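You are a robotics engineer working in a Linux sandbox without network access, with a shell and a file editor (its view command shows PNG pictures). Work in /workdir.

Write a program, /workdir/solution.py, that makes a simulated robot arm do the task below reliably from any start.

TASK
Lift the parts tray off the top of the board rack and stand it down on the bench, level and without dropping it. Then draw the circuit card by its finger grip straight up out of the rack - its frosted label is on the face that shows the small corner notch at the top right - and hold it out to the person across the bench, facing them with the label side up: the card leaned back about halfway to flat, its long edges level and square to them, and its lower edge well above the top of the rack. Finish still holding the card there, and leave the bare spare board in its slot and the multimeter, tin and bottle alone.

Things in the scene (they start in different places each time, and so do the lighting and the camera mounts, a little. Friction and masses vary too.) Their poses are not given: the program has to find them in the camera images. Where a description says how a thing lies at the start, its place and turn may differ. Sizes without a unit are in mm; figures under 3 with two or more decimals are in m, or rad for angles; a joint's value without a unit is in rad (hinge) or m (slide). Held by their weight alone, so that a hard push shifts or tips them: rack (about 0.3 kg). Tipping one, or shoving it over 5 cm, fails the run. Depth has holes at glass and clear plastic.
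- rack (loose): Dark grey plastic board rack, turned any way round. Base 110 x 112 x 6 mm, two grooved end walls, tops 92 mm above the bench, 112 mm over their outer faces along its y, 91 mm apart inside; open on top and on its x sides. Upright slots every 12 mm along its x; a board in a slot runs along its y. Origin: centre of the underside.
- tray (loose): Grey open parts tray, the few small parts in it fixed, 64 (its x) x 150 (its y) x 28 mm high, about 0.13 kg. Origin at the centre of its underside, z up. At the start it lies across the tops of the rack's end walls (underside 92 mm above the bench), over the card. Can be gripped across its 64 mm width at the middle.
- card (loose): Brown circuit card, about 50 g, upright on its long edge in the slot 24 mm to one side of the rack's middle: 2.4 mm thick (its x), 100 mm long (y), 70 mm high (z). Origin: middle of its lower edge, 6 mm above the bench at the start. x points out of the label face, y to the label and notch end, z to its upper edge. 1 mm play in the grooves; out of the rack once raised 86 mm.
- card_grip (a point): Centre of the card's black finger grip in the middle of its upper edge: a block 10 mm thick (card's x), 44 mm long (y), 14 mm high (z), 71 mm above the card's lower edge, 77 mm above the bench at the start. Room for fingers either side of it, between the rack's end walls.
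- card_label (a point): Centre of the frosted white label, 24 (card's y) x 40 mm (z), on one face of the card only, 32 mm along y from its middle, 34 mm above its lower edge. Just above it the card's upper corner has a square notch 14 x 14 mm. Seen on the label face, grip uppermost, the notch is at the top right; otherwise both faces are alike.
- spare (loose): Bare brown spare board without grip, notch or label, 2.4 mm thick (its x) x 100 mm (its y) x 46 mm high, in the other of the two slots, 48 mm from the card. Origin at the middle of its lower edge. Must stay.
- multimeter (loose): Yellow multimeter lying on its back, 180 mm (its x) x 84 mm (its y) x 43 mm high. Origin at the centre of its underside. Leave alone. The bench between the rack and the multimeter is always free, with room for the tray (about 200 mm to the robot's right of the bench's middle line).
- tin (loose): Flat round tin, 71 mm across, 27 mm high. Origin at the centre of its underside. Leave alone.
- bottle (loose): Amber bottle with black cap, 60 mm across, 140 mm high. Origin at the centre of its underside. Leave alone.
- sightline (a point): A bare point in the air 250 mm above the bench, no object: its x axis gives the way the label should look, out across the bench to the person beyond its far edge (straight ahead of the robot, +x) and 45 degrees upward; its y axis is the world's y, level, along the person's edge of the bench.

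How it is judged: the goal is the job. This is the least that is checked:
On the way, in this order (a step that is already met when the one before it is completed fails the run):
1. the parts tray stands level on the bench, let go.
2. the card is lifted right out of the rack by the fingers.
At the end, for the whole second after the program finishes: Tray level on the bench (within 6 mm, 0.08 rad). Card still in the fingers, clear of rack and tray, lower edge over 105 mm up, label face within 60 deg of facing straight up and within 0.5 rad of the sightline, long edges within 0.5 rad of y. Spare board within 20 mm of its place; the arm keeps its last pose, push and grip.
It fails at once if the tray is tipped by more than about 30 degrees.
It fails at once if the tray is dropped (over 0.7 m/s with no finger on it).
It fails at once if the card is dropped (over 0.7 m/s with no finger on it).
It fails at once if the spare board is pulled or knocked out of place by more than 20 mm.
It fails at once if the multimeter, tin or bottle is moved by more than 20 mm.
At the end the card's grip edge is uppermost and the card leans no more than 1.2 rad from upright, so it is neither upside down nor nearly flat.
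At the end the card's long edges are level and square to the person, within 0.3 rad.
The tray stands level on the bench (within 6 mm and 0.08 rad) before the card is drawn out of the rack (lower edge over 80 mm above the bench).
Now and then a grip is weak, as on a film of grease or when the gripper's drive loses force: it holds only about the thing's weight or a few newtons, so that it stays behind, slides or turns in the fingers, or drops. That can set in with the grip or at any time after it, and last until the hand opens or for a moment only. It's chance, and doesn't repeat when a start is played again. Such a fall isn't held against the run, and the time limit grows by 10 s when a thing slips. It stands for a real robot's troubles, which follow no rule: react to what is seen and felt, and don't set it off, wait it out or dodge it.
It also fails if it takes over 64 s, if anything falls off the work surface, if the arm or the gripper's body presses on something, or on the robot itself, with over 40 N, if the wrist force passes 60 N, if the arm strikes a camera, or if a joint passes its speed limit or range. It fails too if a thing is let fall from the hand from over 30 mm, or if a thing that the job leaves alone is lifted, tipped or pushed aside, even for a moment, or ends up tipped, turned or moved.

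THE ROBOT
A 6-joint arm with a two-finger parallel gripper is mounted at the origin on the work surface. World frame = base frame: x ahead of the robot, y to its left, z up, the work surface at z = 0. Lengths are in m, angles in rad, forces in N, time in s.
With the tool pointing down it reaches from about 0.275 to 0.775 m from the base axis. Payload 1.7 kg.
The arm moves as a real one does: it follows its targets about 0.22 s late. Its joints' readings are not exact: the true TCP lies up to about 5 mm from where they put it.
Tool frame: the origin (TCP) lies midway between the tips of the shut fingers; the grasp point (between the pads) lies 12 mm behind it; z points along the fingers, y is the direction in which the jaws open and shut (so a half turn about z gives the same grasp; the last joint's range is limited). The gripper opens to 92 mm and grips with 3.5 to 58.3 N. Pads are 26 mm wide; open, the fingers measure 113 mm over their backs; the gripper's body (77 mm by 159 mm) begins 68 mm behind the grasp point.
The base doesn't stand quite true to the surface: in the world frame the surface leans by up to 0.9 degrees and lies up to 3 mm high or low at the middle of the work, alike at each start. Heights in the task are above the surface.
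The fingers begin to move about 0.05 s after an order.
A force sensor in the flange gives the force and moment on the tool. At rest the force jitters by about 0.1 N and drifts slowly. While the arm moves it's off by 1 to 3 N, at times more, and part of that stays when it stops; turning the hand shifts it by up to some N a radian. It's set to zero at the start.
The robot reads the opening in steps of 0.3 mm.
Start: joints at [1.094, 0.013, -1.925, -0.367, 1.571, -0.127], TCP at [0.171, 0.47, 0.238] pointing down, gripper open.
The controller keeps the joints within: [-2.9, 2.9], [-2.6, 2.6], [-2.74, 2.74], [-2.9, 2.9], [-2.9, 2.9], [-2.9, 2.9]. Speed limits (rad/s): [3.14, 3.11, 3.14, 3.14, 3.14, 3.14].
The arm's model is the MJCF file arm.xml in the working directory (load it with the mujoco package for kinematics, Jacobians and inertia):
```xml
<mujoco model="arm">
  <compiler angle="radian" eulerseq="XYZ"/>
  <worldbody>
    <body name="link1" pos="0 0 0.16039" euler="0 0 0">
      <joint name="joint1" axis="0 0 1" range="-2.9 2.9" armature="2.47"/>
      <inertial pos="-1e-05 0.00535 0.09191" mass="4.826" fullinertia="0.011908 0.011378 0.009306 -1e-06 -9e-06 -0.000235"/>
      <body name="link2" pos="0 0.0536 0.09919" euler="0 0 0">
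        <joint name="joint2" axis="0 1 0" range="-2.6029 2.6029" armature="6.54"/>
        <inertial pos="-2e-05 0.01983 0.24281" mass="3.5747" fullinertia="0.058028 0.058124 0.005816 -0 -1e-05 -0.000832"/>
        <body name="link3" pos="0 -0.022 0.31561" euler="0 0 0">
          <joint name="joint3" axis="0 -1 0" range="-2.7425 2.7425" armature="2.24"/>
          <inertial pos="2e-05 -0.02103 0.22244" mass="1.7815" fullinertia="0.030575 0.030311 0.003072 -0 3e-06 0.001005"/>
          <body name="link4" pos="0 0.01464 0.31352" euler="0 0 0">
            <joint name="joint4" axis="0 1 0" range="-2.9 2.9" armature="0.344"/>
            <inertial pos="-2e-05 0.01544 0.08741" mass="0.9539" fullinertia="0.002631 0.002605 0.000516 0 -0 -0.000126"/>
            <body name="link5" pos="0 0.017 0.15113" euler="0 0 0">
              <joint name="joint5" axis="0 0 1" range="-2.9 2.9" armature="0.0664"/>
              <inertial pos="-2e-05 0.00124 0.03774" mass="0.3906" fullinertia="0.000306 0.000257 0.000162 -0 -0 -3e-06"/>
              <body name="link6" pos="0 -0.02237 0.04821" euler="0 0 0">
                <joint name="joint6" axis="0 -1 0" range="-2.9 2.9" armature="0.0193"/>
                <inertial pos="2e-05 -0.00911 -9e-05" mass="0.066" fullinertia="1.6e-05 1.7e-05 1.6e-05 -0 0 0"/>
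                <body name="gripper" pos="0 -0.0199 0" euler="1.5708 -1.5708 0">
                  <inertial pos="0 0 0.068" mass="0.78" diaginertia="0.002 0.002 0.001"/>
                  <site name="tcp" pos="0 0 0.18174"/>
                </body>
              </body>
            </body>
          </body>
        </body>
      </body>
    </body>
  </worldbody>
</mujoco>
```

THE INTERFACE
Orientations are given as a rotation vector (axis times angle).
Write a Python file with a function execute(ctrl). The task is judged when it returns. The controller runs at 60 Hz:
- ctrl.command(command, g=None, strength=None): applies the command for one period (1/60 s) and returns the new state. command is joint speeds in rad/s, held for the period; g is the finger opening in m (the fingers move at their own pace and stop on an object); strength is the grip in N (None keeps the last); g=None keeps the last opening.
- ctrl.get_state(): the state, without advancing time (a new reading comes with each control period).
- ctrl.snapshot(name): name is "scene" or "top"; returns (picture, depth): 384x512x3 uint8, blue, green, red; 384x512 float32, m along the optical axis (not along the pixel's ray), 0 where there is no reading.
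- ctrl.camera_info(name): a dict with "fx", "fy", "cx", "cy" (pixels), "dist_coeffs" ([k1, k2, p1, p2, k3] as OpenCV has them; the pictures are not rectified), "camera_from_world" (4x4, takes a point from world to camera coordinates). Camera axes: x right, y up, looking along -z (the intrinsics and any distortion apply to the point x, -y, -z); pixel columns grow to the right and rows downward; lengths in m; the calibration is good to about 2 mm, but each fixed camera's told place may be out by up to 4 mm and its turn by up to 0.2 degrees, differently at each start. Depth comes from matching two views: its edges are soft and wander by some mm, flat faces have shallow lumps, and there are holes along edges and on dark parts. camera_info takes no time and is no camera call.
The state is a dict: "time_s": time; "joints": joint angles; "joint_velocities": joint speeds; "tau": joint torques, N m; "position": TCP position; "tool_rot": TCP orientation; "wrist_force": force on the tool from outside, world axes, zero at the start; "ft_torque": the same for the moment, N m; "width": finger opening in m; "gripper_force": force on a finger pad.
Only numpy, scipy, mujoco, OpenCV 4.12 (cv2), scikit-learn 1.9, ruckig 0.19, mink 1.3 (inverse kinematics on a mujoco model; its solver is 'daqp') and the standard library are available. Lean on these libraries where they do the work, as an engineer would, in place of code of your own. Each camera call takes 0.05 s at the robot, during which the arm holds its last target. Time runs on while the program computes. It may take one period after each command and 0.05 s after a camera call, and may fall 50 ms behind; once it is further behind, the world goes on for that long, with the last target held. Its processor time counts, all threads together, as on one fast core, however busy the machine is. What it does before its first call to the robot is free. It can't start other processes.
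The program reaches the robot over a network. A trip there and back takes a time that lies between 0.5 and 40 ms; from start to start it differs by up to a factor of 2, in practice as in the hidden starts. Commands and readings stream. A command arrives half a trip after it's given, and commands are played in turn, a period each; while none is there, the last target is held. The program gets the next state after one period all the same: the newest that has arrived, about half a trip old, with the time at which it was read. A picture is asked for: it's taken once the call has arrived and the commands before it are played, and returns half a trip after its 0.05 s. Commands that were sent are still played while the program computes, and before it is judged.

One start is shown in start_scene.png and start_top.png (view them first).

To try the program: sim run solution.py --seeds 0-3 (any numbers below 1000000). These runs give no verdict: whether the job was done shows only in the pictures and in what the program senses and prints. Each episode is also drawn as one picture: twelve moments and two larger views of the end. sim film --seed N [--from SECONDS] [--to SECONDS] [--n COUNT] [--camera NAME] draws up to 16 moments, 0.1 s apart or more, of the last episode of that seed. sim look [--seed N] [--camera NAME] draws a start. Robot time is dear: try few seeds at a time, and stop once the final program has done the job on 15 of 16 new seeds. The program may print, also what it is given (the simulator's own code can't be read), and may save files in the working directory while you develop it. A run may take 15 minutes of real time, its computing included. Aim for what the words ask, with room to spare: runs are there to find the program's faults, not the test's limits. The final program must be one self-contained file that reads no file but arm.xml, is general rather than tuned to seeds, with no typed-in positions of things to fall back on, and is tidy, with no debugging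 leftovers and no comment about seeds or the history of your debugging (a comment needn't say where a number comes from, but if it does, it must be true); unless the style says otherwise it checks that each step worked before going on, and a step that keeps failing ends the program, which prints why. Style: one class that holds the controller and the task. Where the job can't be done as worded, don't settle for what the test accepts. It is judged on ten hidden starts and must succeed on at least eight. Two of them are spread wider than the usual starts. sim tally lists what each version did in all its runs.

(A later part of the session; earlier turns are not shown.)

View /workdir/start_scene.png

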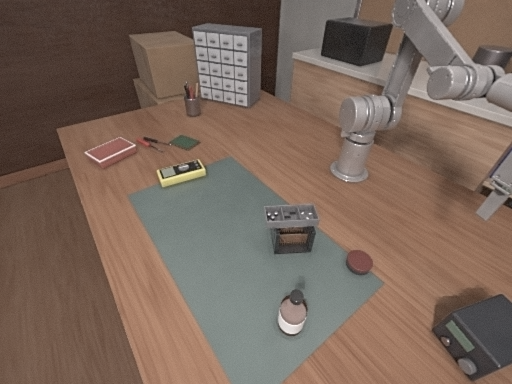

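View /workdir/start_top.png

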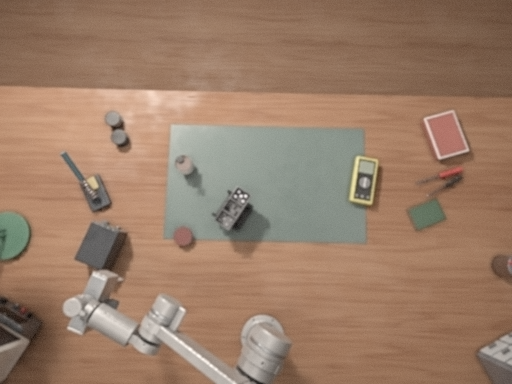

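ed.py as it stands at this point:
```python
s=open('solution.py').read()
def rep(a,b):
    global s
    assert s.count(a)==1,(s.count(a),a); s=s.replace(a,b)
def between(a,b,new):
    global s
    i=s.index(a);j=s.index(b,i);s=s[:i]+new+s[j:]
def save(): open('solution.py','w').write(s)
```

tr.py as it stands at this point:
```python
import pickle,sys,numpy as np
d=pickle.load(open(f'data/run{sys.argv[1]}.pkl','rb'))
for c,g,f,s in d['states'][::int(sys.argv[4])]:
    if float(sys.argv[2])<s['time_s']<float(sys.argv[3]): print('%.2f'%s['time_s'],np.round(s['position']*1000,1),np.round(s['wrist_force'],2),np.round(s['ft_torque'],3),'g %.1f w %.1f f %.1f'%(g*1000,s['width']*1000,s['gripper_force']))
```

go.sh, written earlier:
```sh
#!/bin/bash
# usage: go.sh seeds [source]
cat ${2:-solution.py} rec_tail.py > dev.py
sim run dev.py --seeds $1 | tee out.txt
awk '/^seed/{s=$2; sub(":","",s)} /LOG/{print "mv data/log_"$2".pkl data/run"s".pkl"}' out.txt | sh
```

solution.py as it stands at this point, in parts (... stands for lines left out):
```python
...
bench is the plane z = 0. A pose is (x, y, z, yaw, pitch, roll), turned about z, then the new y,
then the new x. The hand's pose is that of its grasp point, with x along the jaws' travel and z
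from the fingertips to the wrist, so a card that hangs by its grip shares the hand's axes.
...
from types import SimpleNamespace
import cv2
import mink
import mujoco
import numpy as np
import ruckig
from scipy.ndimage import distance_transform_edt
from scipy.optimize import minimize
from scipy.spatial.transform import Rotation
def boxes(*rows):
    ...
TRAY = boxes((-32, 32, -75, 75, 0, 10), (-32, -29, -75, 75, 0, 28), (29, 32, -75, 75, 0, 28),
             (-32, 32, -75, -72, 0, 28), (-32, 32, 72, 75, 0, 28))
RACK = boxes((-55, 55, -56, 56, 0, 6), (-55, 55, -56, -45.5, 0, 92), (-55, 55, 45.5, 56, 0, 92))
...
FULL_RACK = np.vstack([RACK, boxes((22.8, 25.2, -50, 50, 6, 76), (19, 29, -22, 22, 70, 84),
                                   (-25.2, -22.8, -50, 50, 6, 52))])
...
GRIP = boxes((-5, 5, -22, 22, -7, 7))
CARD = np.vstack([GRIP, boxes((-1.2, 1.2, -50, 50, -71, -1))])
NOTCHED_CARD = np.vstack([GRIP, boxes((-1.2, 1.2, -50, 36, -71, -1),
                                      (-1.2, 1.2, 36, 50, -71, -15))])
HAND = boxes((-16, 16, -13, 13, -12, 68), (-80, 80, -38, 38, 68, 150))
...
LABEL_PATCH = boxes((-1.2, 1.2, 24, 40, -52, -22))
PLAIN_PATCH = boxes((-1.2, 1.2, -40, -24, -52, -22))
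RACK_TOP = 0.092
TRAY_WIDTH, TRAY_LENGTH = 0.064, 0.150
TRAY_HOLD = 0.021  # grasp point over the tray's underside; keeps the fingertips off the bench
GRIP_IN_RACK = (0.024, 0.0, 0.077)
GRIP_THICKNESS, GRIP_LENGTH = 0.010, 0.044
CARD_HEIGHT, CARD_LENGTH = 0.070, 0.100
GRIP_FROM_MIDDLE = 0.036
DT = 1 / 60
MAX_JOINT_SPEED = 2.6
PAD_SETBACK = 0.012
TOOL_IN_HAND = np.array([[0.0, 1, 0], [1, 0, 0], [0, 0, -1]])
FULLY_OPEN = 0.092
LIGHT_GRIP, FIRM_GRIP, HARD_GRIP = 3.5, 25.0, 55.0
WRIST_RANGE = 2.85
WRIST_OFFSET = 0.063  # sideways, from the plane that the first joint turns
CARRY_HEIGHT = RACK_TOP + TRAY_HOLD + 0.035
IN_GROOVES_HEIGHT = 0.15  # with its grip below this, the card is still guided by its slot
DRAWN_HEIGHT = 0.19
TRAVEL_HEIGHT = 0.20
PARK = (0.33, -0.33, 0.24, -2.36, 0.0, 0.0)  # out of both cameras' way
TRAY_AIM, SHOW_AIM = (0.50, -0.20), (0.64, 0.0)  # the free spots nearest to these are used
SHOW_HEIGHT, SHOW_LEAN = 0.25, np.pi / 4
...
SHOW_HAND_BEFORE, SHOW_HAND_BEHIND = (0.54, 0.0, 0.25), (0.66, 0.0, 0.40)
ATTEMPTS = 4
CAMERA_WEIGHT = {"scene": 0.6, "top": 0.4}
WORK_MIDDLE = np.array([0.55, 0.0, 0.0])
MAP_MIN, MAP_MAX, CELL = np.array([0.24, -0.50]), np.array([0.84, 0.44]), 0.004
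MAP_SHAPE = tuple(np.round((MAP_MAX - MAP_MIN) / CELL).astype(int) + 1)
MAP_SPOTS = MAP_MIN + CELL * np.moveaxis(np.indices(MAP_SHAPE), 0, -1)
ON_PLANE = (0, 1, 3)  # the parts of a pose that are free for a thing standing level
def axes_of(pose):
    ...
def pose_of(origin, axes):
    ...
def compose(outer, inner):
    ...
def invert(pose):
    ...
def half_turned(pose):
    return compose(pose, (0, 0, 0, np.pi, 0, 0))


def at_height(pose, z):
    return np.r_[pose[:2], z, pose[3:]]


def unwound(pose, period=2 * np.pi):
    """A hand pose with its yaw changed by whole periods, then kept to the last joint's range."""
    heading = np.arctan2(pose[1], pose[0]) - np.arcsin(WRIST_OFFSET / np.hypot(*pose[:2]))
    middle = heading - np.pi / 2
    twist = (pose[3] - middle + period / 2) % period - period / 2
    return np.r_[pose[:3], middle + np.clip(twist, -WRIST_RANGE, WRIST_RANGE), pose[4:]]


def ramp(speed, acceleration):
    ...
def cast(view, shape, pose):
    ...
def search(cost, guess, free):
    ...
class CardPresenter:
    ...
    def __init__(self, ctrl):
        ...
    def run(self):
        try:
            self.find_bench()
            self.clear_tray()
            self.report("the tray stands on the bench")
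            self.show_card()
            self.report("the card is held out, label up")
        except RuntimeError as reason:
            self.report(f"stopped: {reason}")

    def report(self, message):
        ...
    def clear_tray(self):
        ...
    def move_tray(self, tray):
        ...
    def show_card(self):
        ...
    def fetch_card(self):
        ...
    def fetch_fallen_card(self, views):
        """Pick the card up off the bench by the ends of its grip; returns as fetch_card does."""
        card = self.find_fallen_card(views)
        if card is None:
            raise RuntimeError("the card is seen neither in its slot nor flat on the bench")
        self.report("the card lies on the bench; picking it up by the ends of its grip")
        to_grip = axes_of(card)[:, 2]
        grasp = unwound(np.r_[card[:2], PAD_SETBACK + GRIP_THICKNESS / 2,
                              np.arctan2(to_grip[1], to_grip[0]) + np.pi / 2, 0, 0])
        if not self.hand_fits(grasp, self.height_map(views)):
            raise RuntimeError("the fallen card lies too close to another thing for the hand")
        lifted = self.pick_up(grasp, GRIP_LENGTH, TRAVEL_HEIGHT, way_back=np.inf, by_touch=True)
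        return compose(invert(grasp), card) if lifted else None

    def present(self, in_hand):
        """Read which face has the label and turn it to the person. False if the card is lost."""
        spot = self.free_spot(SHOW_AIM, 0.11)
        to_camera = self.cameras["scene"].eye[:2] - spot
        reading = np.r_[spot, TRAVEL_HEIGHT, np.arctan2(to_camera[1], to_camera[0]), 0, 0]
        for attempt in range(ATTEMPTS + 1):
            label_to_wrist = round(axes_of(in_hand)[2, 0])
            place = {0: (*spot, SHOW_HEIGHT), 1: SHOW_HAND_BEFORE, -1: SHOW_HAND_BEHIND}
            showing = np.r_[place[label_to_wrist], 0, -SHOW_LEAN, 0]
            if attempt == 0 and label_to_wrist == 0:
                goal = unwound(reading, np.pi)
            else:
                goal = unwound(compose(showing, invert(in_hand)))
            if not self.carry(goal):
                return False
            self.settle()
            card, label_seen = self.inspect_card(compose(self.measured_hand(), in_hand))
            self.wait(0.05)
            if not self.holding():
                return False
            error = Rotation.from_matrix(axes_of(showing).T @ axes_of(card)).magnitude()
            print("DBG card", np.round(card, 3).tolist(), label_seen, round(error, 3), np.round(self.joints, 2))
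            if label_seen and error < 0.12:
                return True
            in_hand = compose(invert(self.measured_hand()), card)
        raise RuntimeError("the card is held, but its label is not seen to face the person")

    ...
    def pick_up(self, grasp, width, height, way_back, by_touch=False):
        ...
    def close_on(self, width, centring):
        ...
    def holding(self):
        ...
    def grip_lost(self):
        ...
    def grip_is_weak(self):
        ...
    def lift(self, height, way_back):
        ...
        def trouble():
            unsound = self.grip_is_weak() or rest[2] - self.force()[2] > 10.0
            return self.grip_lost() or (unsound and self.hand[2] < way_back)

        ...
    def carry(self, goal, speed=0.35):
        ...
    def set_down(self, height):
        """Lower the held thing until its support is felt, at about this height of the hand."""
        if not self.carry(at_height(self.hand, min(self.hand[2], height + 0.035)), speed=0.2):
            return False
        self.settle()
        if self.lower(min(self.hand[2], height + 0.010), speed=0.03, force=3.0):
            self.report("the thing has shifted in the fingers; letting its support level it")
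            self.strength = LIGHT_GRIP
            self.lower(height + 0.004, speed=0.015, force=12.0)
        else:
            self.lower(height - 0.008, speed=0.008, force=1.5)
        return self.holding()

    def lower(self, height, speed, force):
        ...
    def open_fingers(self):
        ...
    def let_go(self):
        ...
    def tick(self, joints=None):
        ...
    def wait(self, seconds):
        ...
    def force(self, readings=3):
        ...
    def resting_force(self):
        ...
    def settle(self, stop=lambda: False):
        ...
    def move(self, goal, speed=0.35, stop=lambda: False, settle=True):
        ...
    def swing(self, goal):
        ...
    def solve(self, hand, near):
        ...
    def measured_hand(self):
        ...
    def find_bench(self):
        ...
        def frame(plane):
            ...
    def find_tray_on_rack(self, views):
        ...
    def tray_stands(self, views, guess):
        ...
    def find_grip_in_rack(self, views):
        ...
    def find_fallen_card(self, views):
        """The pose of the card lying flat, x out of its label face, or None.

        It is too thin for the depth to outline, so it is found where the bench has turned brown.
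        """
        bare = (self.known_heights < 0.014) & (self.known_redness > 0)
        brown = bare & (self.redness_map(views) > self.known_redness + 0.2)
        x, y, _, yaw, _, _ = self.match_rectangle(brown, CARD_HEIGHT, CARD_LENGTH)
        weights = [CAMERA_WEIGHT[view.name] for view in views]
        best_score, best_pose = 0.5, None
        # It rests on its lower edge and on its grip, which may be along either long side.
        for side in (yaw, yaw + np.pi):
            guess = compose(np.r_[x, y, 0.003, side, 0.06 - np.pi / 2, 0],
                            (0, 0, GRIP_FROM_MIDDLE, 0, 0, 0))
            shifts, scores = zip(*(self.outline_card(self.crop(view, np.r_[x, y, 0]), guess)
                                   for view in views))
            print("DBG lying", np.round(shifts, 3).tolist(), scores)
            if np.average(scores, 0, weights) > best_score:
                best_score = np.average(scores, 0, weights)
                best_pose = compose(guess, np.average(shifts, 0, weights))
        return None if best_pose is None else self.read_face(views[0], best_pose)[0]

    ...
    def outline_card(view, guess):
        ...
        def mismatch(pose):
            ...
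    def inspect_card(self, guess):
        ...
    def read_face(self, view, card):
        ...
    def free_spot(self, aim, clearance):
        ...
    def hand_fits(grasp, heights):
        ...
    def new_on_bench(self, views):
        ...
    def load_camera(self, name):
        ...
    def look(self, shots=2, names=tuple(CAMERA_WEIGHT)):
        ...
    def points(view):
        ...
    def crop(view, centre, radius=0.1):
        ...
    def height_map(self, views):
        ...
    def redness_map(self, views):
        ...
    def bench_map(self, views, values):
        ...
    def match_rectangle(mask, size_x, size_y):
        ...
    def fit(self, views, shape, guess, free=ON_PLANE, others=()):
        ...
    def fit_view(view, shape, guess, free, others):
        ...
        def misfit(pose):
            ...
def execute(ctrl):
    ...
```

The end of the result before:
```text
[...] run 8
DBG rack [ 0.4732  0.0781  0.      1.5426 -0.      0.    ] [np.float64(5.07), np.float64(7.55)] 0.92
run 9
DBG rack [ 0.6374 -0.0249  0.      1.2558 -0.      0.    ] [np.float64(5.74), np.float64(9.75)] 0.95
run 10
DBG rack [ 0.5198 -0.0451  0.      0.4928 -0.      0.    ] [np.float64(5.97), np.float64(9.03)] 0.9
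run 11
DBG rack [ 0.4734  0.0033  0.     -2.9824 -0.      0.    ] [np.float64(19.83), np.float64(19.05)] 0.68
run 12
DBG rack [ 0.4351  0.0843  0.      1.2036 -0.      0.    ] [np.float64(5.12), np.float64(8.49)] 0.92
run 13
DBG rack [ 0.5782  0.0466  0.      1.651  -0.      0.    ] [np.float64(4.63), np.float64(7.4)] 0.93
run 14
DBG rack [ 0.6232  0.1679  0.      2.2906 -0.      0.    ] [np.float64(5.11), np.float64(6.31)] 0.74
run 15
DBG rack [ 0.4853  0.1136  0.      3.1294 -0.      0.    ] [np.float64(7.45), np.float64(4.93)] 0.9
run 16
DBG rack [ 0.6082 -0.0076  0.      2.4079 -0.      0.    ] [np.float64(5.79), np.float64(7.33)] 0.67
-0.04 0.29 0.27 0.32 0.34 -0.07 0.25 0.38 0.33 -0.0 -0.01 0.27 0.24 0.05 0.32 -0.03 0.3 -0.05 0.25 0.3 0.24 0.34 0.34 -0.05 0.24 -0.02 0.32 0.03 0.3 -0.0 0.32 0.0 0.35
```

```bash
cd /workdir; python3 - <<'E'
from ed import *
rep('''        weights = [CAMERA_WEIGHT[view.name] for view in views]
        best_score''','''        area = brown[np.linalg.norm(MAP_SPOTS - (x, y), axis=-1) < 0.065].sum() * CELL ** 2
        if area < 0.35 * CARD_HEIGHT * CARD_LENGTH:
            return None
        weights = [CAMERA_WEIGHT[view.name] for view in views]
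        best_score''')
save()
E
cat > inj_tray.py <<'E'

# test only: fake a weak reading part-way up on each lift, and let the tray fall once on its way
_weak = CardPresenter.grip_is_weak
seen = set()
def weak(self):
    if self.held_width not in seen and self.hand[2] > 0.135:
        seen.add(self.held_width); seen.add("again"); return True
    if "again" in seen:
        seen.discard("again"); return True
    if self.held_width == TRAY_WIDTH and self.hand[1] < -0.13: self.opening = 0.08
    return _weak(self)
CardPresenter.grip_is_weak = weak
E
cat solution.py inj_card.py > t.py; ./go.sh 14-15 t.py | grep -v -e lying -e "DBG tray"; cat solution.py inj_tray.py > t.py; ./go.sh 8 t.py
```

```text
seed 14: ran (74.67 s, 1.14 s of it while the program computed)
  peaks (forces smoothed over 0.04 s; joint_speed as a share of its limit): {'wrist_N': 8.28, 'joint_speed': 0.52}
  printed:
    DBG centre 0.79 0.010567999999999994
    DBG gripped 7.1417 [-0.19  0.35 -0.39] 0.06396 24.99857783317566
      7.4 s  the grip has weakened; squeezing harder
      7.4 s  the grip is unsound; gripping afresh
    DBG touch 9.5083 [ 0.6261  0.1666  0.1199 -0.897   0.      0.    ]
    DBG gripped 12.4917 [ 0.16 -0.29 -0.28] 0.06396 24.998399019241333
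    DBG touch 19.3083 [ 0.5    -0.2     0.0228 -1.5708  0.      0.    ]
    DBG stands [ 0.4993 -0.1985 -0.0021  1.5854 -0.      0.0079] 0.97
     21.7 s  the tray stands on the bench
    DBG rack [ 0.623   0.1679  0.      2.2854 -0.      0.    ] [np.float64(5.01), np.float64(6.18)] 0.77
    DBG centre 1.06 0.00872
    DBG gripped 28.9083 [-0.17  0.35 -0.28] 0.009984 24.99960333108902
     32.8 s  the card is not safely in the fingers; looking for it
    DBG rack [ 0.6217  0.1682  0.      2.2916 -0.      0.    ] [np.float64(5.48), np.float64(5.6)] 0.0
    DBG label [229.33333 236.6     243.33333] [ 94.4     113.4     151.73334] 0.32
     35.6 s  the card lies on the bench; picking it up by the ends of its grip
    DBG touch 42.0667 [ 0.5979 -0.0879  0.0169 -0.3681  0.      0.    ]
    DBG gripped 43.9833 [ 1.14 -0.25 -1.3 ] 0.057096 32.91675646600197
     44.0 s  the card is not safely in the fingers; looking for it
    DBG rack [ 0.622   0.1682  0.      2.2859 -0.      0.    ] [np.float64(5.49), np.float64(5.58)] 0.0
    DBG label [229.33334 235.83334 242.83334] [ 93.33333 111.33333 145.5    ] 0.3
     47.9 s  the card lies on the bench; picking it up by the ends of its grip
    DBG touch 54.3333 [ 0.6091 -0.0923  0.0166 -0.4358  0.      0.    ]
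    DBG gripped 56.25 [ 0.7  -0.39 -0.44] 0.057096 33.39740148360306
     56.2 s  the card is not safely in the fingers; looking for it
    DBG rack [ 0.6221  0.1682  0.      2.2955 -0.      0.    ] [np.float64(5.42), np.float64(5.48)] 0.0
    DBG label [230.      236.23334 243.33333] [ 93.666664 110.7      143.70001 ] 0.29
     60.1 s  the card lies on the bench; picking it up by the ends of its grip
    DBG touch 66.2333 [ 0.6208 -0.094   0.0191 -0.4731  0.      0.    ]
    DBG gripped 68.15 [ 1.04 -0.44 -3.6 ] 0.042744 24.99982205685228
    DBG label [223.35 230.   236.5 ] [ 70.   81.5 103. ] 0.26
    DBG inhand [-0.006, -0.002, -0.013, 1.544, -1.457, 0.027] 0.89
    DBG card [0.538, 0.006, 0.251, 0.001, -0.733, -0.0] True 0.052 [-0.09  0.81 -0.53  0.95  1.51 -0.06]
     73.2 s  the card is held out, label up
    LOG a0c5db
seed 15: ran (51.68 s, 0.85 s of it while the program computed)
  peaks (forces smoothed over 0.04 s; joint_speed as a share of its limit): {'wrist_N': 4.23, 'joint_speed': 0.71}
  printed:
    DBG gripped 6.325 [-0.18 -0.09  0.98] 0.06396 14.209555238485336
      6.3 s  the grip has weakened; squeezing harder
      6.3 s  the grip is unsound; gripping afresh
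    DBG gripped 8.675 [ 0.34 -0.12 -0.1 ] 0.06396 24.999588131904602
    DBG touch 15.2583 [ 0.5    -0.2     0.0232 -1.5708  0.      0.    ]
    DBG stands [ 4.952e-01 -1.970e-01 -1.800e-03  1.574e+00 -0.000e+00  9.000e-04] 0.95
     17.7 s  the tray stands on the bench
    DBG rack [ 0.4853  0.1137  0.      3.1254 -0.      0.    ] [np.float64(7.53), np.float64(5.0)] 0.9
    DBG gripped 24.175 [-0.17 -0.01 -0.61] 0.009984 24.996652901172638
     28.5 s  the card is not safely in the fingers; looking for it
    DBG rack [ 0.4832  0.1135  0.     -0.0207 -0.      0.    ] [np.float64(6.68), np.float64(6.52)] 0.0
    DBG label [100.9     119.36667 155.63333] [ 80.799995  96.066666 123.2     ] -0.01
     31.4 s  the card lies on the bench; picking it up by the ends of its grip
    DBG touch 37.6583 [ 0.6846  0.0417  0.0194 -3.7555  0.      0.    ]
    DBG gripped 39.575 [0.31 0.53 1.45] 0.043368 18.66835930420521
    DBG label [242. 244. 247.] [ 79.1  97.4 128.8] 0.37
    DBG inhand [0.001, 0.007, -0.011, -1.585, 1.212, -0.014] 0.95
    DBG card [0.664, 0.004, 0.396, 0.189, -1.087, 0.003] True 0.357 [-0.19  0.28 -1.85  0.24 -1.86  0.26]
    DBG label [240.  242.5 246. ] [ 76.5  94.5 125.5] 0.37
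    DBG inhand [0.002, 0.007, -0.012, -1.588, 1.214, -0.016] 0.93
    DBG card [0.66, 0.003, 0.4, 0.187, -0.782, 0.0] True 0.187 [-0.22  0.19 -1.63  0.86 -1.95  0.17]
    DBG label [240.  242.5 246. ] [ 79.6  97.7 129.1] 0.36
    DBG inhand [0.002, 0.006, -0.012, -1.588, 1.212, -0.017] 0.95
    DBG card [0.659, 0.002, 0.402, 0.188, -0.789, -0.002] True 0.186 [-0.22  0.19 -1.63  0.85 -1.95  0.17]
    DBG label [240.  242.5 246. ] [ 78.7  97.5 128.6] 0.36
    DBG inhand [0.002, 0.007, -0.012, -1.588, 1.215, -0.017] 0.94
    DBG card [0.66, 0.002, 0.401, 0.186, -0.784, -0.001] True 0.186 [-0.22  0.19 -1.63  0.86 -1.95  0.17]
    DBG label [240.  242.5 246. ] [ 76.4  95.  126. ] 0.37
    DBG inhand [0.002, 0.007, -0.012, -1.587, 1.211, -0.016] 0.95
    DBG card [0.66, 0.002, 0.4, 0.186, -0.788, -0.0] True 0.185 [-0.22  0.19 -1.64  0.85 -1.95  0.17]
     50.2 s  stopped: the card is held, but its label is not seen to face the person
    LOG e58e54
seed 14 drawn, picture: /workdir/pics/film_28_14.png
seed 15 drawn, picture: /workdir/pics/film_28_15.png
2 run
seed 8: ran (40.65 s, 0.47 s of it while the program computed)
  peaks (forces smoothed over 0.04 s; joint_speed as a share of its limit): {'wrist_N': 7.2, 'joint_speed': 0.52}
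  printed:
    DBG tray [ 0.4683  0.0747  0.092   1.4962 -0.      0.    ] 0.92
    DBG gripped 6.3333 [ 0.28 -0.18  0.44] 0.06396 24.99818354845047
      6.7 s  the grip has weakened; squeezing harder
      6.7 s  the grip is unsound; gripping afresh
    DBG touch 9.7333 [ 0.4683  0.0747  0.114  -1.6454  0.      0.    ]
    DBG gripped 12.9167 [-0.28 -0.29 -0.12] 0.06396 24.99893546104431
     14.9 s  the grip has weakened; squeezing harder
     17.0 s  the tray is not where it was meant to go; looking for it
    DBG stands [ 0.502  -0.1307 -0.0033  1.5902 -0.      0.0118] 0.98
     18.6 s  the tray stands on the bench
    DBG rack [ 0.4734  0.078   0.      1.545  -0.      0.    ] [np.float64(5.08), np.float64(7.63)] 0.93
    DBG gripped 25.3417 [ 0.3   0.13 -0.42] 0.009984 24.99993234872818
     26.2 s  the grip has weakened; squeezing harder
     26.2 s  the grip is unsound; gripping afresh
    DBG touch 30.0083 [ 0.474   0.102   0.0779 -1.5966  0.      0.    ]
    DBG gripped 33.275 [-0.17 -0.17 -0.11] 0.009984 25.000035166740417
    DBG label [216.  222.  227.3] [ 81.1  97.1 124.5] 0.3
    DBG inhand [-0.002, -0.001, -0.002, 3.142, -0.0, -0.012] 0.88
    DBG card [0.648, -0.001, 0.199, 1.155, -0.0, -0.014] True 1.366 [-0.1   0.51 -1.46 -0.41  1.56  0.32]
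    DBG label [169.  176.  182.5] [52.5  62.95 78.4 ] 0.26
    DBG inhand [-0.0, 0.0, -0.003, -3.141, -0.0, 0.039] 0.92
    DBG card [0.648, -0.007, 0.249, -0.0, -0.787, 0.051] True 0.051 [-0.14  0.59 -1.97 -1.78  1.67  1.47]
     39.3 s  the card is held out, label up
    LOG 8c7f3e
seed 8 drawn, picture: /workdir/pics/film_29_8.png
1 run
```

```bash
cd /workdir; python3 - <<'E'
from ed import *
import ed,re
between('def unwound','def ramp','''def unwound(pose, period=2 * np.pi, limit=np.pi):
    """A hand pose with its yaw changed by whole periods to twist the last joint least.

    What twist remains is cut back to `limit`.
    """
    heading = np.arctan2(pose[1], pose[0]) - np.arcsin(WRIST_OFFSET / np.hypot(*pose[:2]))
    middle = heading - np.pi / 2
    twist = (pose[3] - middle + period / 2) % period - period / 2
    return np.r_[pose[:3], middle + np.clip(twist, -limit, limit), pose[4:]]


''')
between('        grasp = unwound(np.r_[card[:2]','        if not self.hand_fits','''        # A little inward of the grip, the fingertips land on the board and not in its notch.
        grasp = unwound(np.r_[card[:2] - 0.007 * to_grip[:2], PAD_SETBACK + GRIP_THICKNESS / 2,
                              np.arctan2(to_grip[1], to_grip[0]) + np.pi / 2, 0, 0],
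                        limit=WRIST_RANGE)
''')
rep('return self.grip_lost() or (unsound and self.hand[2] < way_back)','return (unsound and self.hand[2] < way_back) or self.grip_lost()')
rep('''        if self.lower(min(self.hand[2], height + 0.010), speed=0.03, force=3.0):
''','''        landed_early = self.lower(min(self.hand[2], height + 0.010), speed=0.03, force=3.0)
        if not self.holding():
            return False
        if landed_early:
''')
rep('''            if label_seen and error < 0.12:
''','''            if label_seen and error < 0.12:
                self.report(f"the card is held out, label up, {error:.2f} rad from the aim")
''')
rep('''            self.report("the card is held out, label up")
''','')
ed.s=re.sub(r'\n *print\("DBG.*','',ed.s)
save()
E
awk 'length>100' solution.py; cat solution.py inj_card.py > t.py; ./go.sh 14-15 t.py
```

```text
        """Watch the grip on the move: squeeze harder if it weakens, and say if the thing is gone."""
        return self.bench_map(views, [view.colour[:, 2] / (view.colour[:, 1] + 1) for view in views])
        kept = ((points[:, :2] > MAP_MIN) & (points[:, :2] < MAP_MAX)).all(1) & (points[:, 2] < 0.16)
seed 14: ran (57.92 s, 0.87 s of it while the program computed)
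  peaks (forces smoothed over 0.04 s; joint_speed as a share of its limit): {'wrist_N': 5.11, 'joint_speed': 0.53}
  printed:
     16.4 s  the tray stands on the bench
     27.4 s  the card is not safely in the fingers; looking for it
     30.2 s  the card lies on the bench; picking it up by the ends of its grip
     39.3 s  the grip is unsound; gripping afresh
     39.3 s  the grip has weakened; squeezing harder
     39.5 s  the card is not safely in the fingers; looking for it
     43.4 s  the card lies on the bench; picking it up by the ends of its grip
     56.5 s  the card is held out, label up, 0.07 rad from the aim
    LOG a0c5db
seed 15: ran (44.73 s, 0.7 s of it while the program computed)
  peaks (forces smoothed over 0.04 s; joint_speed as a share of its limit): {'wrist_N': 4.38, 'joint_speed': 0.67}
  printed:
     15.3 s  the tray stands on the bench
     26.2 s  the card is not safely in the fingers; looking for it
     29.0 s  the card lies on the bench; picking it up by the ends of its grip
     43.3 s  the card is held out, label up, 0.01 rad from the aim
    LOG e58e54
seed 14 drawn, picture: /workdir/pics/film_31_14.png
seed 15 drawn, picture: /workdir/pics/film_31_15.png
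2 run
```

View /workdir/pics/film_31_14.png

```bash
cd /workdir; python3 tr.py 14 38.2 39.7 4; echo; python3 tr.py 14 51 53 6; cat solution.py | sed -n 125,400p
```

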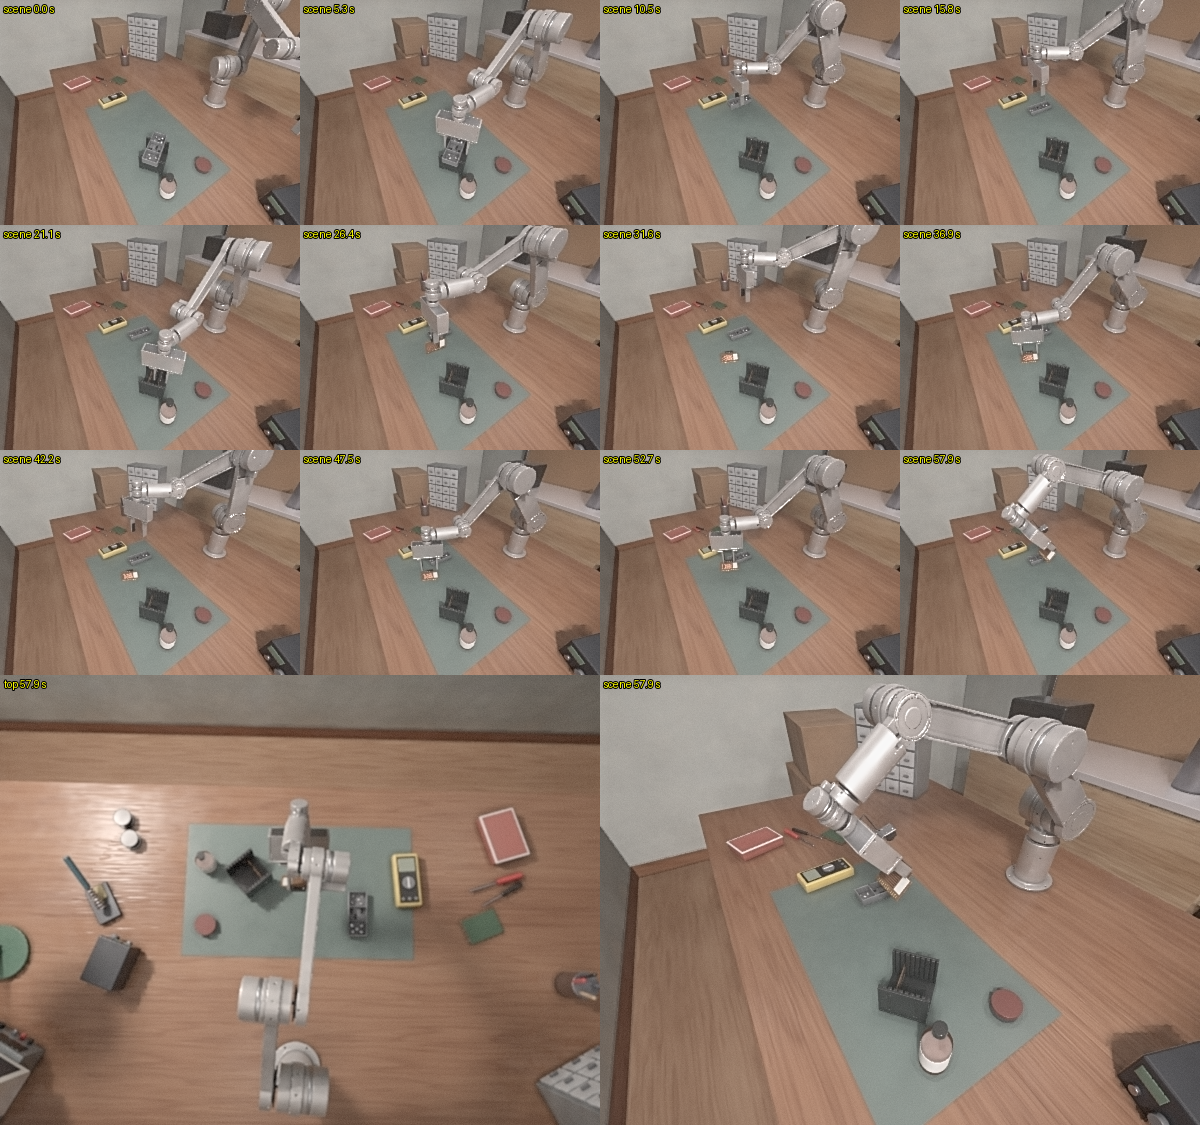

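```text
38.26 [632.6 -79.1  11.6] [ 0.4   0.02 -0.35] [-0.022 -0.006 -0.017] g 24.0 w 42.7 f 25.0
38.33 [632.6 -79.1  11.6] [ 0.62 -0.06 -0.1 ] [-0.007 -0.011 -0.006] g 24.0 w 42.7 f 25.0
38.39 [632.6 -79.1  11.6] [ 0.42 -0.2  -0.16] [ 0.006 -0.016  0.001] g 24.0 w 42.7 f 25.0
38.46 [632.6 -79.1  11.6] [ 0.5   0.06 -0.32] [ 0.004 -0.025  0.009] g 24.0 w 42.7 f 25.0
38.52 [632.6 -79.1  11.7] [ 0.26  0.27 -0.15] [-0.004  0.017 -0.003] g 24.0 w 42.7 f 25.0
38.59 [632.6 -79.1  12.5] [ 0.45  0.45 -0.85] [ 0.016  0.008 -0.002] g 24.0 w 42.7 f 25.0
38.66 [632.3 -79.   14.2] [ 0.08 -0.36 -0.64] [-0.003 -0.003 -0.006] g 24.0 w 42.7 f 25.0
38.73 [632.3 -79.   17.8] [ 0.51  0.15 -0.98] [-0.008  0.012  0.004] g 24.0 w 42.7 f 25.0
38.79 [632.5 -79.1  22.6] [ 0.06  0.57 -1.17] [-0.018  0.    -0.005] g 24.0 w 42.7 f 25.0
38.86 [632.8 -79.1  28. ] [0.64 0.54 0.43] [ 0.005 -0.007 -0.003] g 24.0 w 42.7 f 25.0
38.92 [632.9 -79.1  33.3] [ 0.1   0.95 -0.45] [-0.007 -0.011 -0.022] g 24.0 w 42.7 f 25.0
38.99 [632.8 -79.1  38.4] [ 0.16 -0.88 -1.17] [ 0.004 -0.009  0.011] g 24.0 w 42.7 f 25.0
39.06 [632.7 -79.1  43.6] [ 0.89 -1.07 -1.02] [-0.008  0.001  0.003] g 24.0 w 42.7 f 25.0
39.12 [632.5 -79.1  48.6] [ 0.68 -0.49 -1.07] [-0.015  0.01  -0.003] g 24.0 w 42.7 f 25.0
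39.19 [632.2 -79.   53.6] [ 0.01  0.19 -0.48] [0.013 0.009 0.006] g 24.0 w 42.7 f 25.0
39.26 [631.8 -78.9  58.5] [ 0.04  0.26 -1.6 ] [-0.006  0.003  0.003] g 24.0 w 42.7 f 25.0
39.33 [631.2 -78.8  63.3] [ 0.27  0.43 -0.31] [-0.011  0.016  0.002] g 24.0 w 43.1 f 14.0
39.39 [631.  -78.7  68.4] [-0.28 -0.09 -1.13] [ 0.057 -0.005 -0.012] g 24.0 w 43.1 f 6.8
39.46 [631.4 -78.8  73.7] [-0.12 -0.06 -0.1 ] [0.009 0.001 0.003] g 24.0 w 36.8 f 0.0
39.52 [632.3 -79.   78. ] [0.43 0.05 0.68] [-0.002 -0.007  0.001] g 24.0 w 27.1 f 0.0
39.59 [632.6 -79.1  79.7] [ 0.84  0.07 -0.21] [-0.005 -0.002 -0.003] g 24.0 w 24.6 f 0.0
39.66 [632.3 -79.   79.4] [ 0.42 -0.17 -0.25] [ 0.014  0.011 -0.005] g 74.0 w 24.3 f 0.0

51.02 [ 608.8 -125.4   11.8] [-0.18  0.22 -0.23] [ 0.02  -0.001 -0.002] g 43.2 w 45.6 f 0.0
51.12 [ 608.8 -125.4   11.8] [ 0.2  -0.28 -0.63] [-0.003 -0.008  0.   ] g 40.7 w 43.7 f 3.5
51.23 [ 608.8 -125.3   11.8] [-0.07 -0.24 -0.23] [-0.002 -0.026 -0.   ] g 24.0 w 42.7 f 25.0
51.33 [ 608.8 -125.3   11.8] [-0.14 -0.27 -0.34] [-0.001 -0.014 -0.003] g 24.0 w 42.7 f 25.0
51.42 [ 608.8 -125.4   11.8] [-0.26 -0.17 -0.5 ] [-0.004 -0.014 -0.013] g 24.0 w 42.7 f 25.0
51.52 [ 608.9 -125.3   11.8] [ 0.07 -0.35 -0.18] [ 0.002 -0.019  0.006] g 24.0 w 42.7 f 25.0
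51.62 [ 608.7 -125.3   12. ] [-0.04 -0.51 -0.67] [-0.002 -0.     0.011] g 24.0 w 42.7 f 25.0
51.73 [ 608.3 -125.2   14.2] [-0.65  0.09 -1.1 ] [ 0.002  0.003 -0.011] g 24.0 w 42.7 f 25.0
51.83 [ 608.5 -125.2   20.1] [ 0.1  -0.08 -0.64] [-0.001 -0.017  0.014] g 24.0 w 42.7 f 25.0
51.92 [ 608.9 -125.4   28. ] [-0.78  0.48 -0.86] [-0.003 -0.021  0.004] g 24.0 w 42.7 f 25.0
52.02 [ 609.  -125.4   36. ] [-0.51 -0.22 -0.86] [-0.001 -0.008  0.007] g 24.0 w 42.7 f 25.0
52.12 [ 608.9 -125.4   43.8] [ 0.01  0.57 -1.68] [-0.     0.015 -0.026] g 24.0 w 42.7 f 25.0
52.23 [ 608.6 -125.3   51.3] [ 0.11 -0.16 -1.05] [-0.024 -0.     0.002] g 24.0 w 42.7 f 25.0
52.33 [ 608.  -125.1   58.6] [ 0.4  -0.35  0.11] [-0.001 -0.     0.016] g 24.0 w 42.7 f 25.0
52.42 [ 607.2 -124.9   65.9] [-0.03 -0.15 -0.21] [-0.006 -0.005  0.004] g 24.0 w 42.7 f 25.0
52.52 [ 607.4 -124.9   74.1] [ 0.1  -0.84 -0.97] [-0.008 -0.001  0.004] g 24.0 w 42.7 f 25.0
52.62 [ 608.  -125.1   82.7] [0.54 0.75 0.04] [0.007 0.001 0.003] g 24.0 w 42.7 f 25.0
52.73 [ 608.2 -125.1   91. ] [-0.08  0.24 -0.11] [ 0.006 -0.002  0.007] g 24.0 w 42.7 f 25.0
52.83 [ 608.2 -125.2   99. ] [ 0.15  0.07 -0.82] [ 0.008 -0.013 -0.012] g 24.0 w 42.7 f 25.0
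52.92 [ 608.2 -125.1  107.1] [-0.48 -0.46  0.09] [ 0.01  -0.012  0.015] g 24.0 w 42.7 f 25.0
    """A jerk-limited passage from 0 to 1, one value per control period."""
    line, path = ruckig.InputParameter(1), ruckig.Trajectory(1)
    line.target_position, line.max_velocity = [1.0], [speed]
    line.max_acceleration, line.max_jerk = [acceleration], [8 * acceleration]
    ruckig.Ruckig(1).calculate(line, path)
    times = np.minimum(np.arange(DT, path.duration + DT, DT), path.duration)
    return [path.at_time(t)[0][0] for t in times]


def cast(view, shape, pose):
    """The depth at which each of a view's rays meets a shape; infinite where it misses."""
    axes = axes_of(pose)
    eye = ((view.eye - pose[:3]) @ axes).astype(np.float32)
    per_metre = (1 / (axes.T @ view.rays.T + 1e-12)).astype(np.float32)
    low = (shape[:, :, 0] - eye)[:, :, None] * per_metre
    high = (shape[:, :, 1] - eye)[:, :, None] * per_metre
    enter, leave = np.minimum(low, high).max(1), np.maximum(low, high).min(1)
    return np.where(enter <= leave, enter, np.inf).min(0)


def search(cost, guess, free):
    """The shift of a pose's `free` parts, in its own frame, that brings `cost` lowest."""
    steps = np.diag([0.008, 0.008, 0.008, 0.1, 0.1, 0.1])[list(free)]
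    simplex = np.vstack([np.zeros(len(free)), np.eye(len(free))])
    found = minimize(lambda amounts: cost(compose(guess, amounts @ steps)), simplex[0],
                     method="Nelder-Mead",
                     options=dict(initial_simplex=simplex, xatol=0.02, maxfev=35 * len(free)))
    return found.x @ steps


class CardPresenter:
    """Holds the controller and does the task. A step that keeps failing raises RuntimeError."""

    def __init__(self, ctrl):
        self.ctrl = ctrl
        self.kinematics = mink.Configuration(mujoco.MjModel.from_xml_path("arm.xml"))
        self.tcp_task = mink.FrameTask("tcp", "site", position_cost=1.0, orientation_cost=0.3)
        self.cameras = {name: self.load_camera(name) for name in CAMERA_WEIGHT}
        self.bench_origin, self.bench_axes = np.zeros(3), np.eye(3)
        self.state = ctrl.get_state()
        self.forces = [self.state["wrist_force"]]
        self.joints = np.array(self.state["joints"])  # joint targets
        self.hand = self.measured_hand()  # the hand pose those targets stand for
        self.opening, self.strength = FULLY_OPEN, FIRM_GRIP
        self.held_width = None
        self.known_heights = self.known_redness = None  # maps of the bench and what stands on it
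        self.rack = None

    # ---------------------------------------------------------------- the task

    def run(self):
        try:
            self.find_bench()
            self.clear_tray()
            self.report("the tray stands on the bench")
            self.show_card()
        except RuntimeError as reason:
            self.report(f"stopped: {reason}")

    def report(self, message):
        print(f"{self.state['time_s']:5.1f} s  {message}")

    def clear_tray(self):
        """Move the tray from the rack to the bench, and see that it stands there."""
        views = self.look()
        self.known_heights, self.known_redness = self.height_map(views), self.redness_map(views)
        for _ in range(ATTEMPTS):
            tray = self.find_tray_on_rack(views)
            if tray is None:
                raise RuntimeError("the tray is seen neither on the rack nor level on the bench")
            placed = self.move_tray(tray)
            self.let_go()
            if placed is not None and self.tray_stands(self.look(), placed):
                return
            self.report("the tray is not where it was meant to go; looking for it")
            self.move(PARK)
            views = self.look()
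            guess = self.match_rectangle(self.new_on_bench(views), TRAY_WIDTH, TRAY_LENGTH)
            if self.tray_stands(views, guess):
                return
        raise RuntimeError(f"the tray could not be moved in {ATTEMPTS} attempts")

    def move_tray(self, tray):
        """Carry the tray until it rests on the bench. Returns its pose there, or None."""
        spot = np.r_[self.free_spot(TRAY_AIM, 0.11), 0, np.pi / 2, 0, 0]
        grasp = unwound(at_height(tray, RACK_TOP + TRAY_HOLD), np.pi)
        place = unwound(spot, np.pi)
        carried = (self.pick_up(grasp, TRAY_WIDTH, CARRY_HEIGHT, way_back=np.inf)
                   and self.carry(at_height(place, CARRY_HEIGHT))
                   and self.set_down(TRAY_HOLD))
        return spot if carried else None

    def show_card(self):
        """Draw the card and present it, taking it again if it gets away."""
        for _ in range(ATTEMPTS):
            in_hand = self.fetch_card()
            if in_hand is not None and self.present(in_hand):
                return
            self.report("the card is not safely in the fingers; looking for it")
            self.let_go()
            self.move(PARK)
        raise RuntimeError(f"the card could not be held in {ATTEMPTS} attempts")

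    def fetch_card(self):
        """Take the card and lift it clear. Returns its expected pose in the hand, or None."""
        views = self.look(shots=3)
        grip = self.find_grip_in_rack(views)
        if grip is None:
            return self.fetch_fallen_card(views)
        self.known_heights = np.maximum(self.known_heights, self.height_map(views))
        drawn = self.pick_up(unwound(grip, np.pi), GRIP_THICKNESS, DRAWN_HEIGHT,
                             way_back=IN_GROOVES_HEIGHT)
        return np.zeros(6) if drawn else None

    def fetch_fallen_card(self, views):
        """Pick the card up off the bench by the ends of its grip; returns as fetch_card does."""
        card = self.find_fallen_card(views)
        if card is None:
            raise RuntimeError("the card is seen neither in its slot nor flat on the bench")
        self.report("the card lies on the bench; picking it up by the ends of its grip")
        to_grip = axes_of(card)[:, 2]
        # A little inward of the grip, the fingertips land on the board and not in its notch.
        grasp = unwound(np.r_[card[:2] - 0.007 * to_grip[:2], PAD_SETBACK + GRIP_THICKNESS / 2,
                              np.arctan2(to_grip[1], to_grip[0]) + np.pi / 2, 0, 0],
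                        limit=WRIST_RANGE)
        if not self.hand_fits(grasp, self.height_map(views)):
            raise RuntimeError("the fallen card lies too close to another thing for the hand")
        lifted = self.pick_up(grasp, GRIP_LENGTH, TRAVEL_HEIGHT, way_back=np.inf, by_touch=True)
        return compose(invert(grasp), card) if lifted else None

    def present(self, in_hand):
        """Read which face has the label and turn it to the person. False if the card is lost."""
        spot = self.free_spot(SHOW_AIM, 0.11)
        to_camera = self.cameras["scene"].eye[:2] - spot
        reading = np.r_[spot, TRAVEL_HEIGHT, np.arctan2(to_camera[1], to_camera[0]), 0, 0]
        for attempt in range(ATTEMPTS + 1):
            label_to_wrist = round(axes_of(in_hand)[2, 0])
            place = {0: (*spot, SHOW_HEIGHT), 1: SHOW_HAND_BEFORE, -1: SHOW_HAND_BEHIND}
            showing = np.r_[place[label_to_wrist], 0, -SHOW_LEAN, 0]
            if attempt == 0 and label_to_wrist == 0:
                goal = unwound(reading, np.pi)
            else:
                goal = unwound(compose(showing, invert(in_hand)))
            if not self.carry(goal):
                return False
            self.settle()
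            card, label_seen = self.inspect_card(compose(self.measured_hand(), in_hand))
            self.wait(0.05)
            if not self.holding():
                return False
            error = Rotation.from_matrix(axes_of(showing).T @ axes_of(card)).magnitude()
            if label_seen and error < 0.12:
                self.report(f"the card is held out, label up, {error:.2f} rad from the aim")
                return True
            in_hand = compose(invert(self.measured_hand()), card)
        raise RuntimeError("the card is held, but its label is not seen to face the person")

    # ---------------------------------------------------------------- handling

    def pick_up(self, grasp, width, height, way_back, by_touch=False):
        """Grip a thing of this width and raise it straight to `height`. True if it comes along.

        If the grip weakens or the thing snags with the hand below `way_back`, the thing is put
        back and gripped afresh. With `by_touch` the fingertips go down until they are stopped.
        """
        self.opening = min(width + 0.03, FULLY_OPEN)
        self.move(at_height(grasp, TRAVEL_HEIGHT), speed=0.5, settle=False)
        self.move(at_height(grasp, grasp[2] + 0.032))
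        for _ in range(ATTEMPTS):
            if self.lower(grasp[2] + (0.010 if by_touch else 0.0), speed=0.04, force=4.0):
                self.report("the fingers met something on the way down")
                return False
            if by_touch:
                self.lower(grasp[2] - 0.008, speed=0.008, force=1.5)
            if not self.close_on(width, centring=not by_touch):
                return False
            floor = self.hand[2]
            if self.lift(height, way_back):
                return True
            if not self.holding():
                return False
            self.report("the grip is unsound; gripping afresh")
            if self.hand[2] > floor and not self.set_down(floor):
                return False
            self.open_fingers()
        return False

    def close_on(self, width, centring):
        """Shut the fingers. With `centring`, the hand gives way if one of them touches first."""
        jaws = axes_of(self.hand)[:, 0]
        self.strength = LIGHT_GRIP
        rest = self.resting_force()
        while self.opening > width - 0.004:
            self.opening -= 0.025 * DT
            self.tick()
            push = (self.force() - rest) @ jaws
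            gap = self.state["width"] - width
            if centring and abs(push) > 0.7 and gap > 0.001:
                self.opening = self.state["width"] + 0.001
                self.move(self.hand + np.r_[np.sign(push) * jaws * (gap + 0.001) / 2, 0, 0, 0])
                centring = False
        self.opening, self.strength, self.held_width = max(width - 0.02, 0.0), FIRM_GRIP, width
        self.wait(0.25)
        return self.holding()

    def holding(self):
        return abs(self.state["width"] - self.held_width) < 0.005

    def grip_lost(self):
        """Watch the grip on the move: squeeze harder if it weakens, and say if the thing is gone."""
        if self.holding() and self.grip_is_weak() and self.strength == FIRM_GRIP:
            self.report("the grip has weakened; squeezing harder")
            self.strength = HARD_GRIP
        return not self.holding()

    def grip_is_weak(self):
        return self.state["gripper_force"] < 0.7 * FIRM_GRIP

    def lift(self, height, way_back):
        """Raise the held thing straight up. False if it is lost or had better be put back."""
        rest = self.force()

        def trouble():
            unsound = self.grip_is_weak() or rest[2] - self.force()[2] > 10.0
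            return (unsound and self.hand[2] < way_back) or self.grip_lost()

        return not (trouble() or self.move(at_height(self.hand, height), 0.08, stop=trouble))

    def carry(self, goal, speed=0.35):
        """Move with a thing in hand. Stops and returns False if it is lost."""
        return not self.move(goal, speed, stop=self.grip_lost, settle=False)

    def set_down(self, height):
        """Lower the held thing until its support is felt, at about this height of the hand."""
        if not self.carry(at_height(self.hand, min(self.hand[2], height + 0.035)), speed=0.2):
            return False
        self.settle()
        landed_early = self.lower(min(self.hand[2], height + 0.010), speed=0.03, force=3.0)
        if not self.holding():
            return False
        if landed_early:
            self.report("the thing has shifted in the fingers; letting its support level it")
            self.strength = LIGHT_GRIP
            self.lower(height + 0.004, speed=0.015, force=12.0)
        else:
            self.lower(height - 0.008, speed=0.008, force=1.5)
        return self.holding()

    def lower(self, height, speed, force):
        """Go straight down. On meeting this force, stop just short of it and return True."""
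        rest = self.resting_force()
        touched = self.move(at_height(self.hand, height), speed,
                            stop=lambda: self.force()[2] - rest[2] > force)
        if touched:
            # The target runs ahead of the arm, so it is pulled back at once.
            self.hand = at_height(self.hand, self.measured_hand()[2] + 0.0006)
            joints = self.solve(self.hand, self.joints)
            for _ in range(12):
                self.tick(joints)
        return touched

    def open_fingers(self):
        if self.held_width is not None:
            self.opening, self.held_width = min(self.held_width + 0.03, FULLY_OPEN), None
            self.wait(0.4)

    def let_go(self):
        """Open the fingers and rise clear of everything."""
        self.settle()
        self.open_fingers()
        self.move(at_height(self.hand, max(self.hand[2], TRAVEL_HEIGHT)))

    # ---------------------------------------------------------------- the arm

    def tick(self, joints=None):
        """Run one control period, heading for these joint targets."""
```

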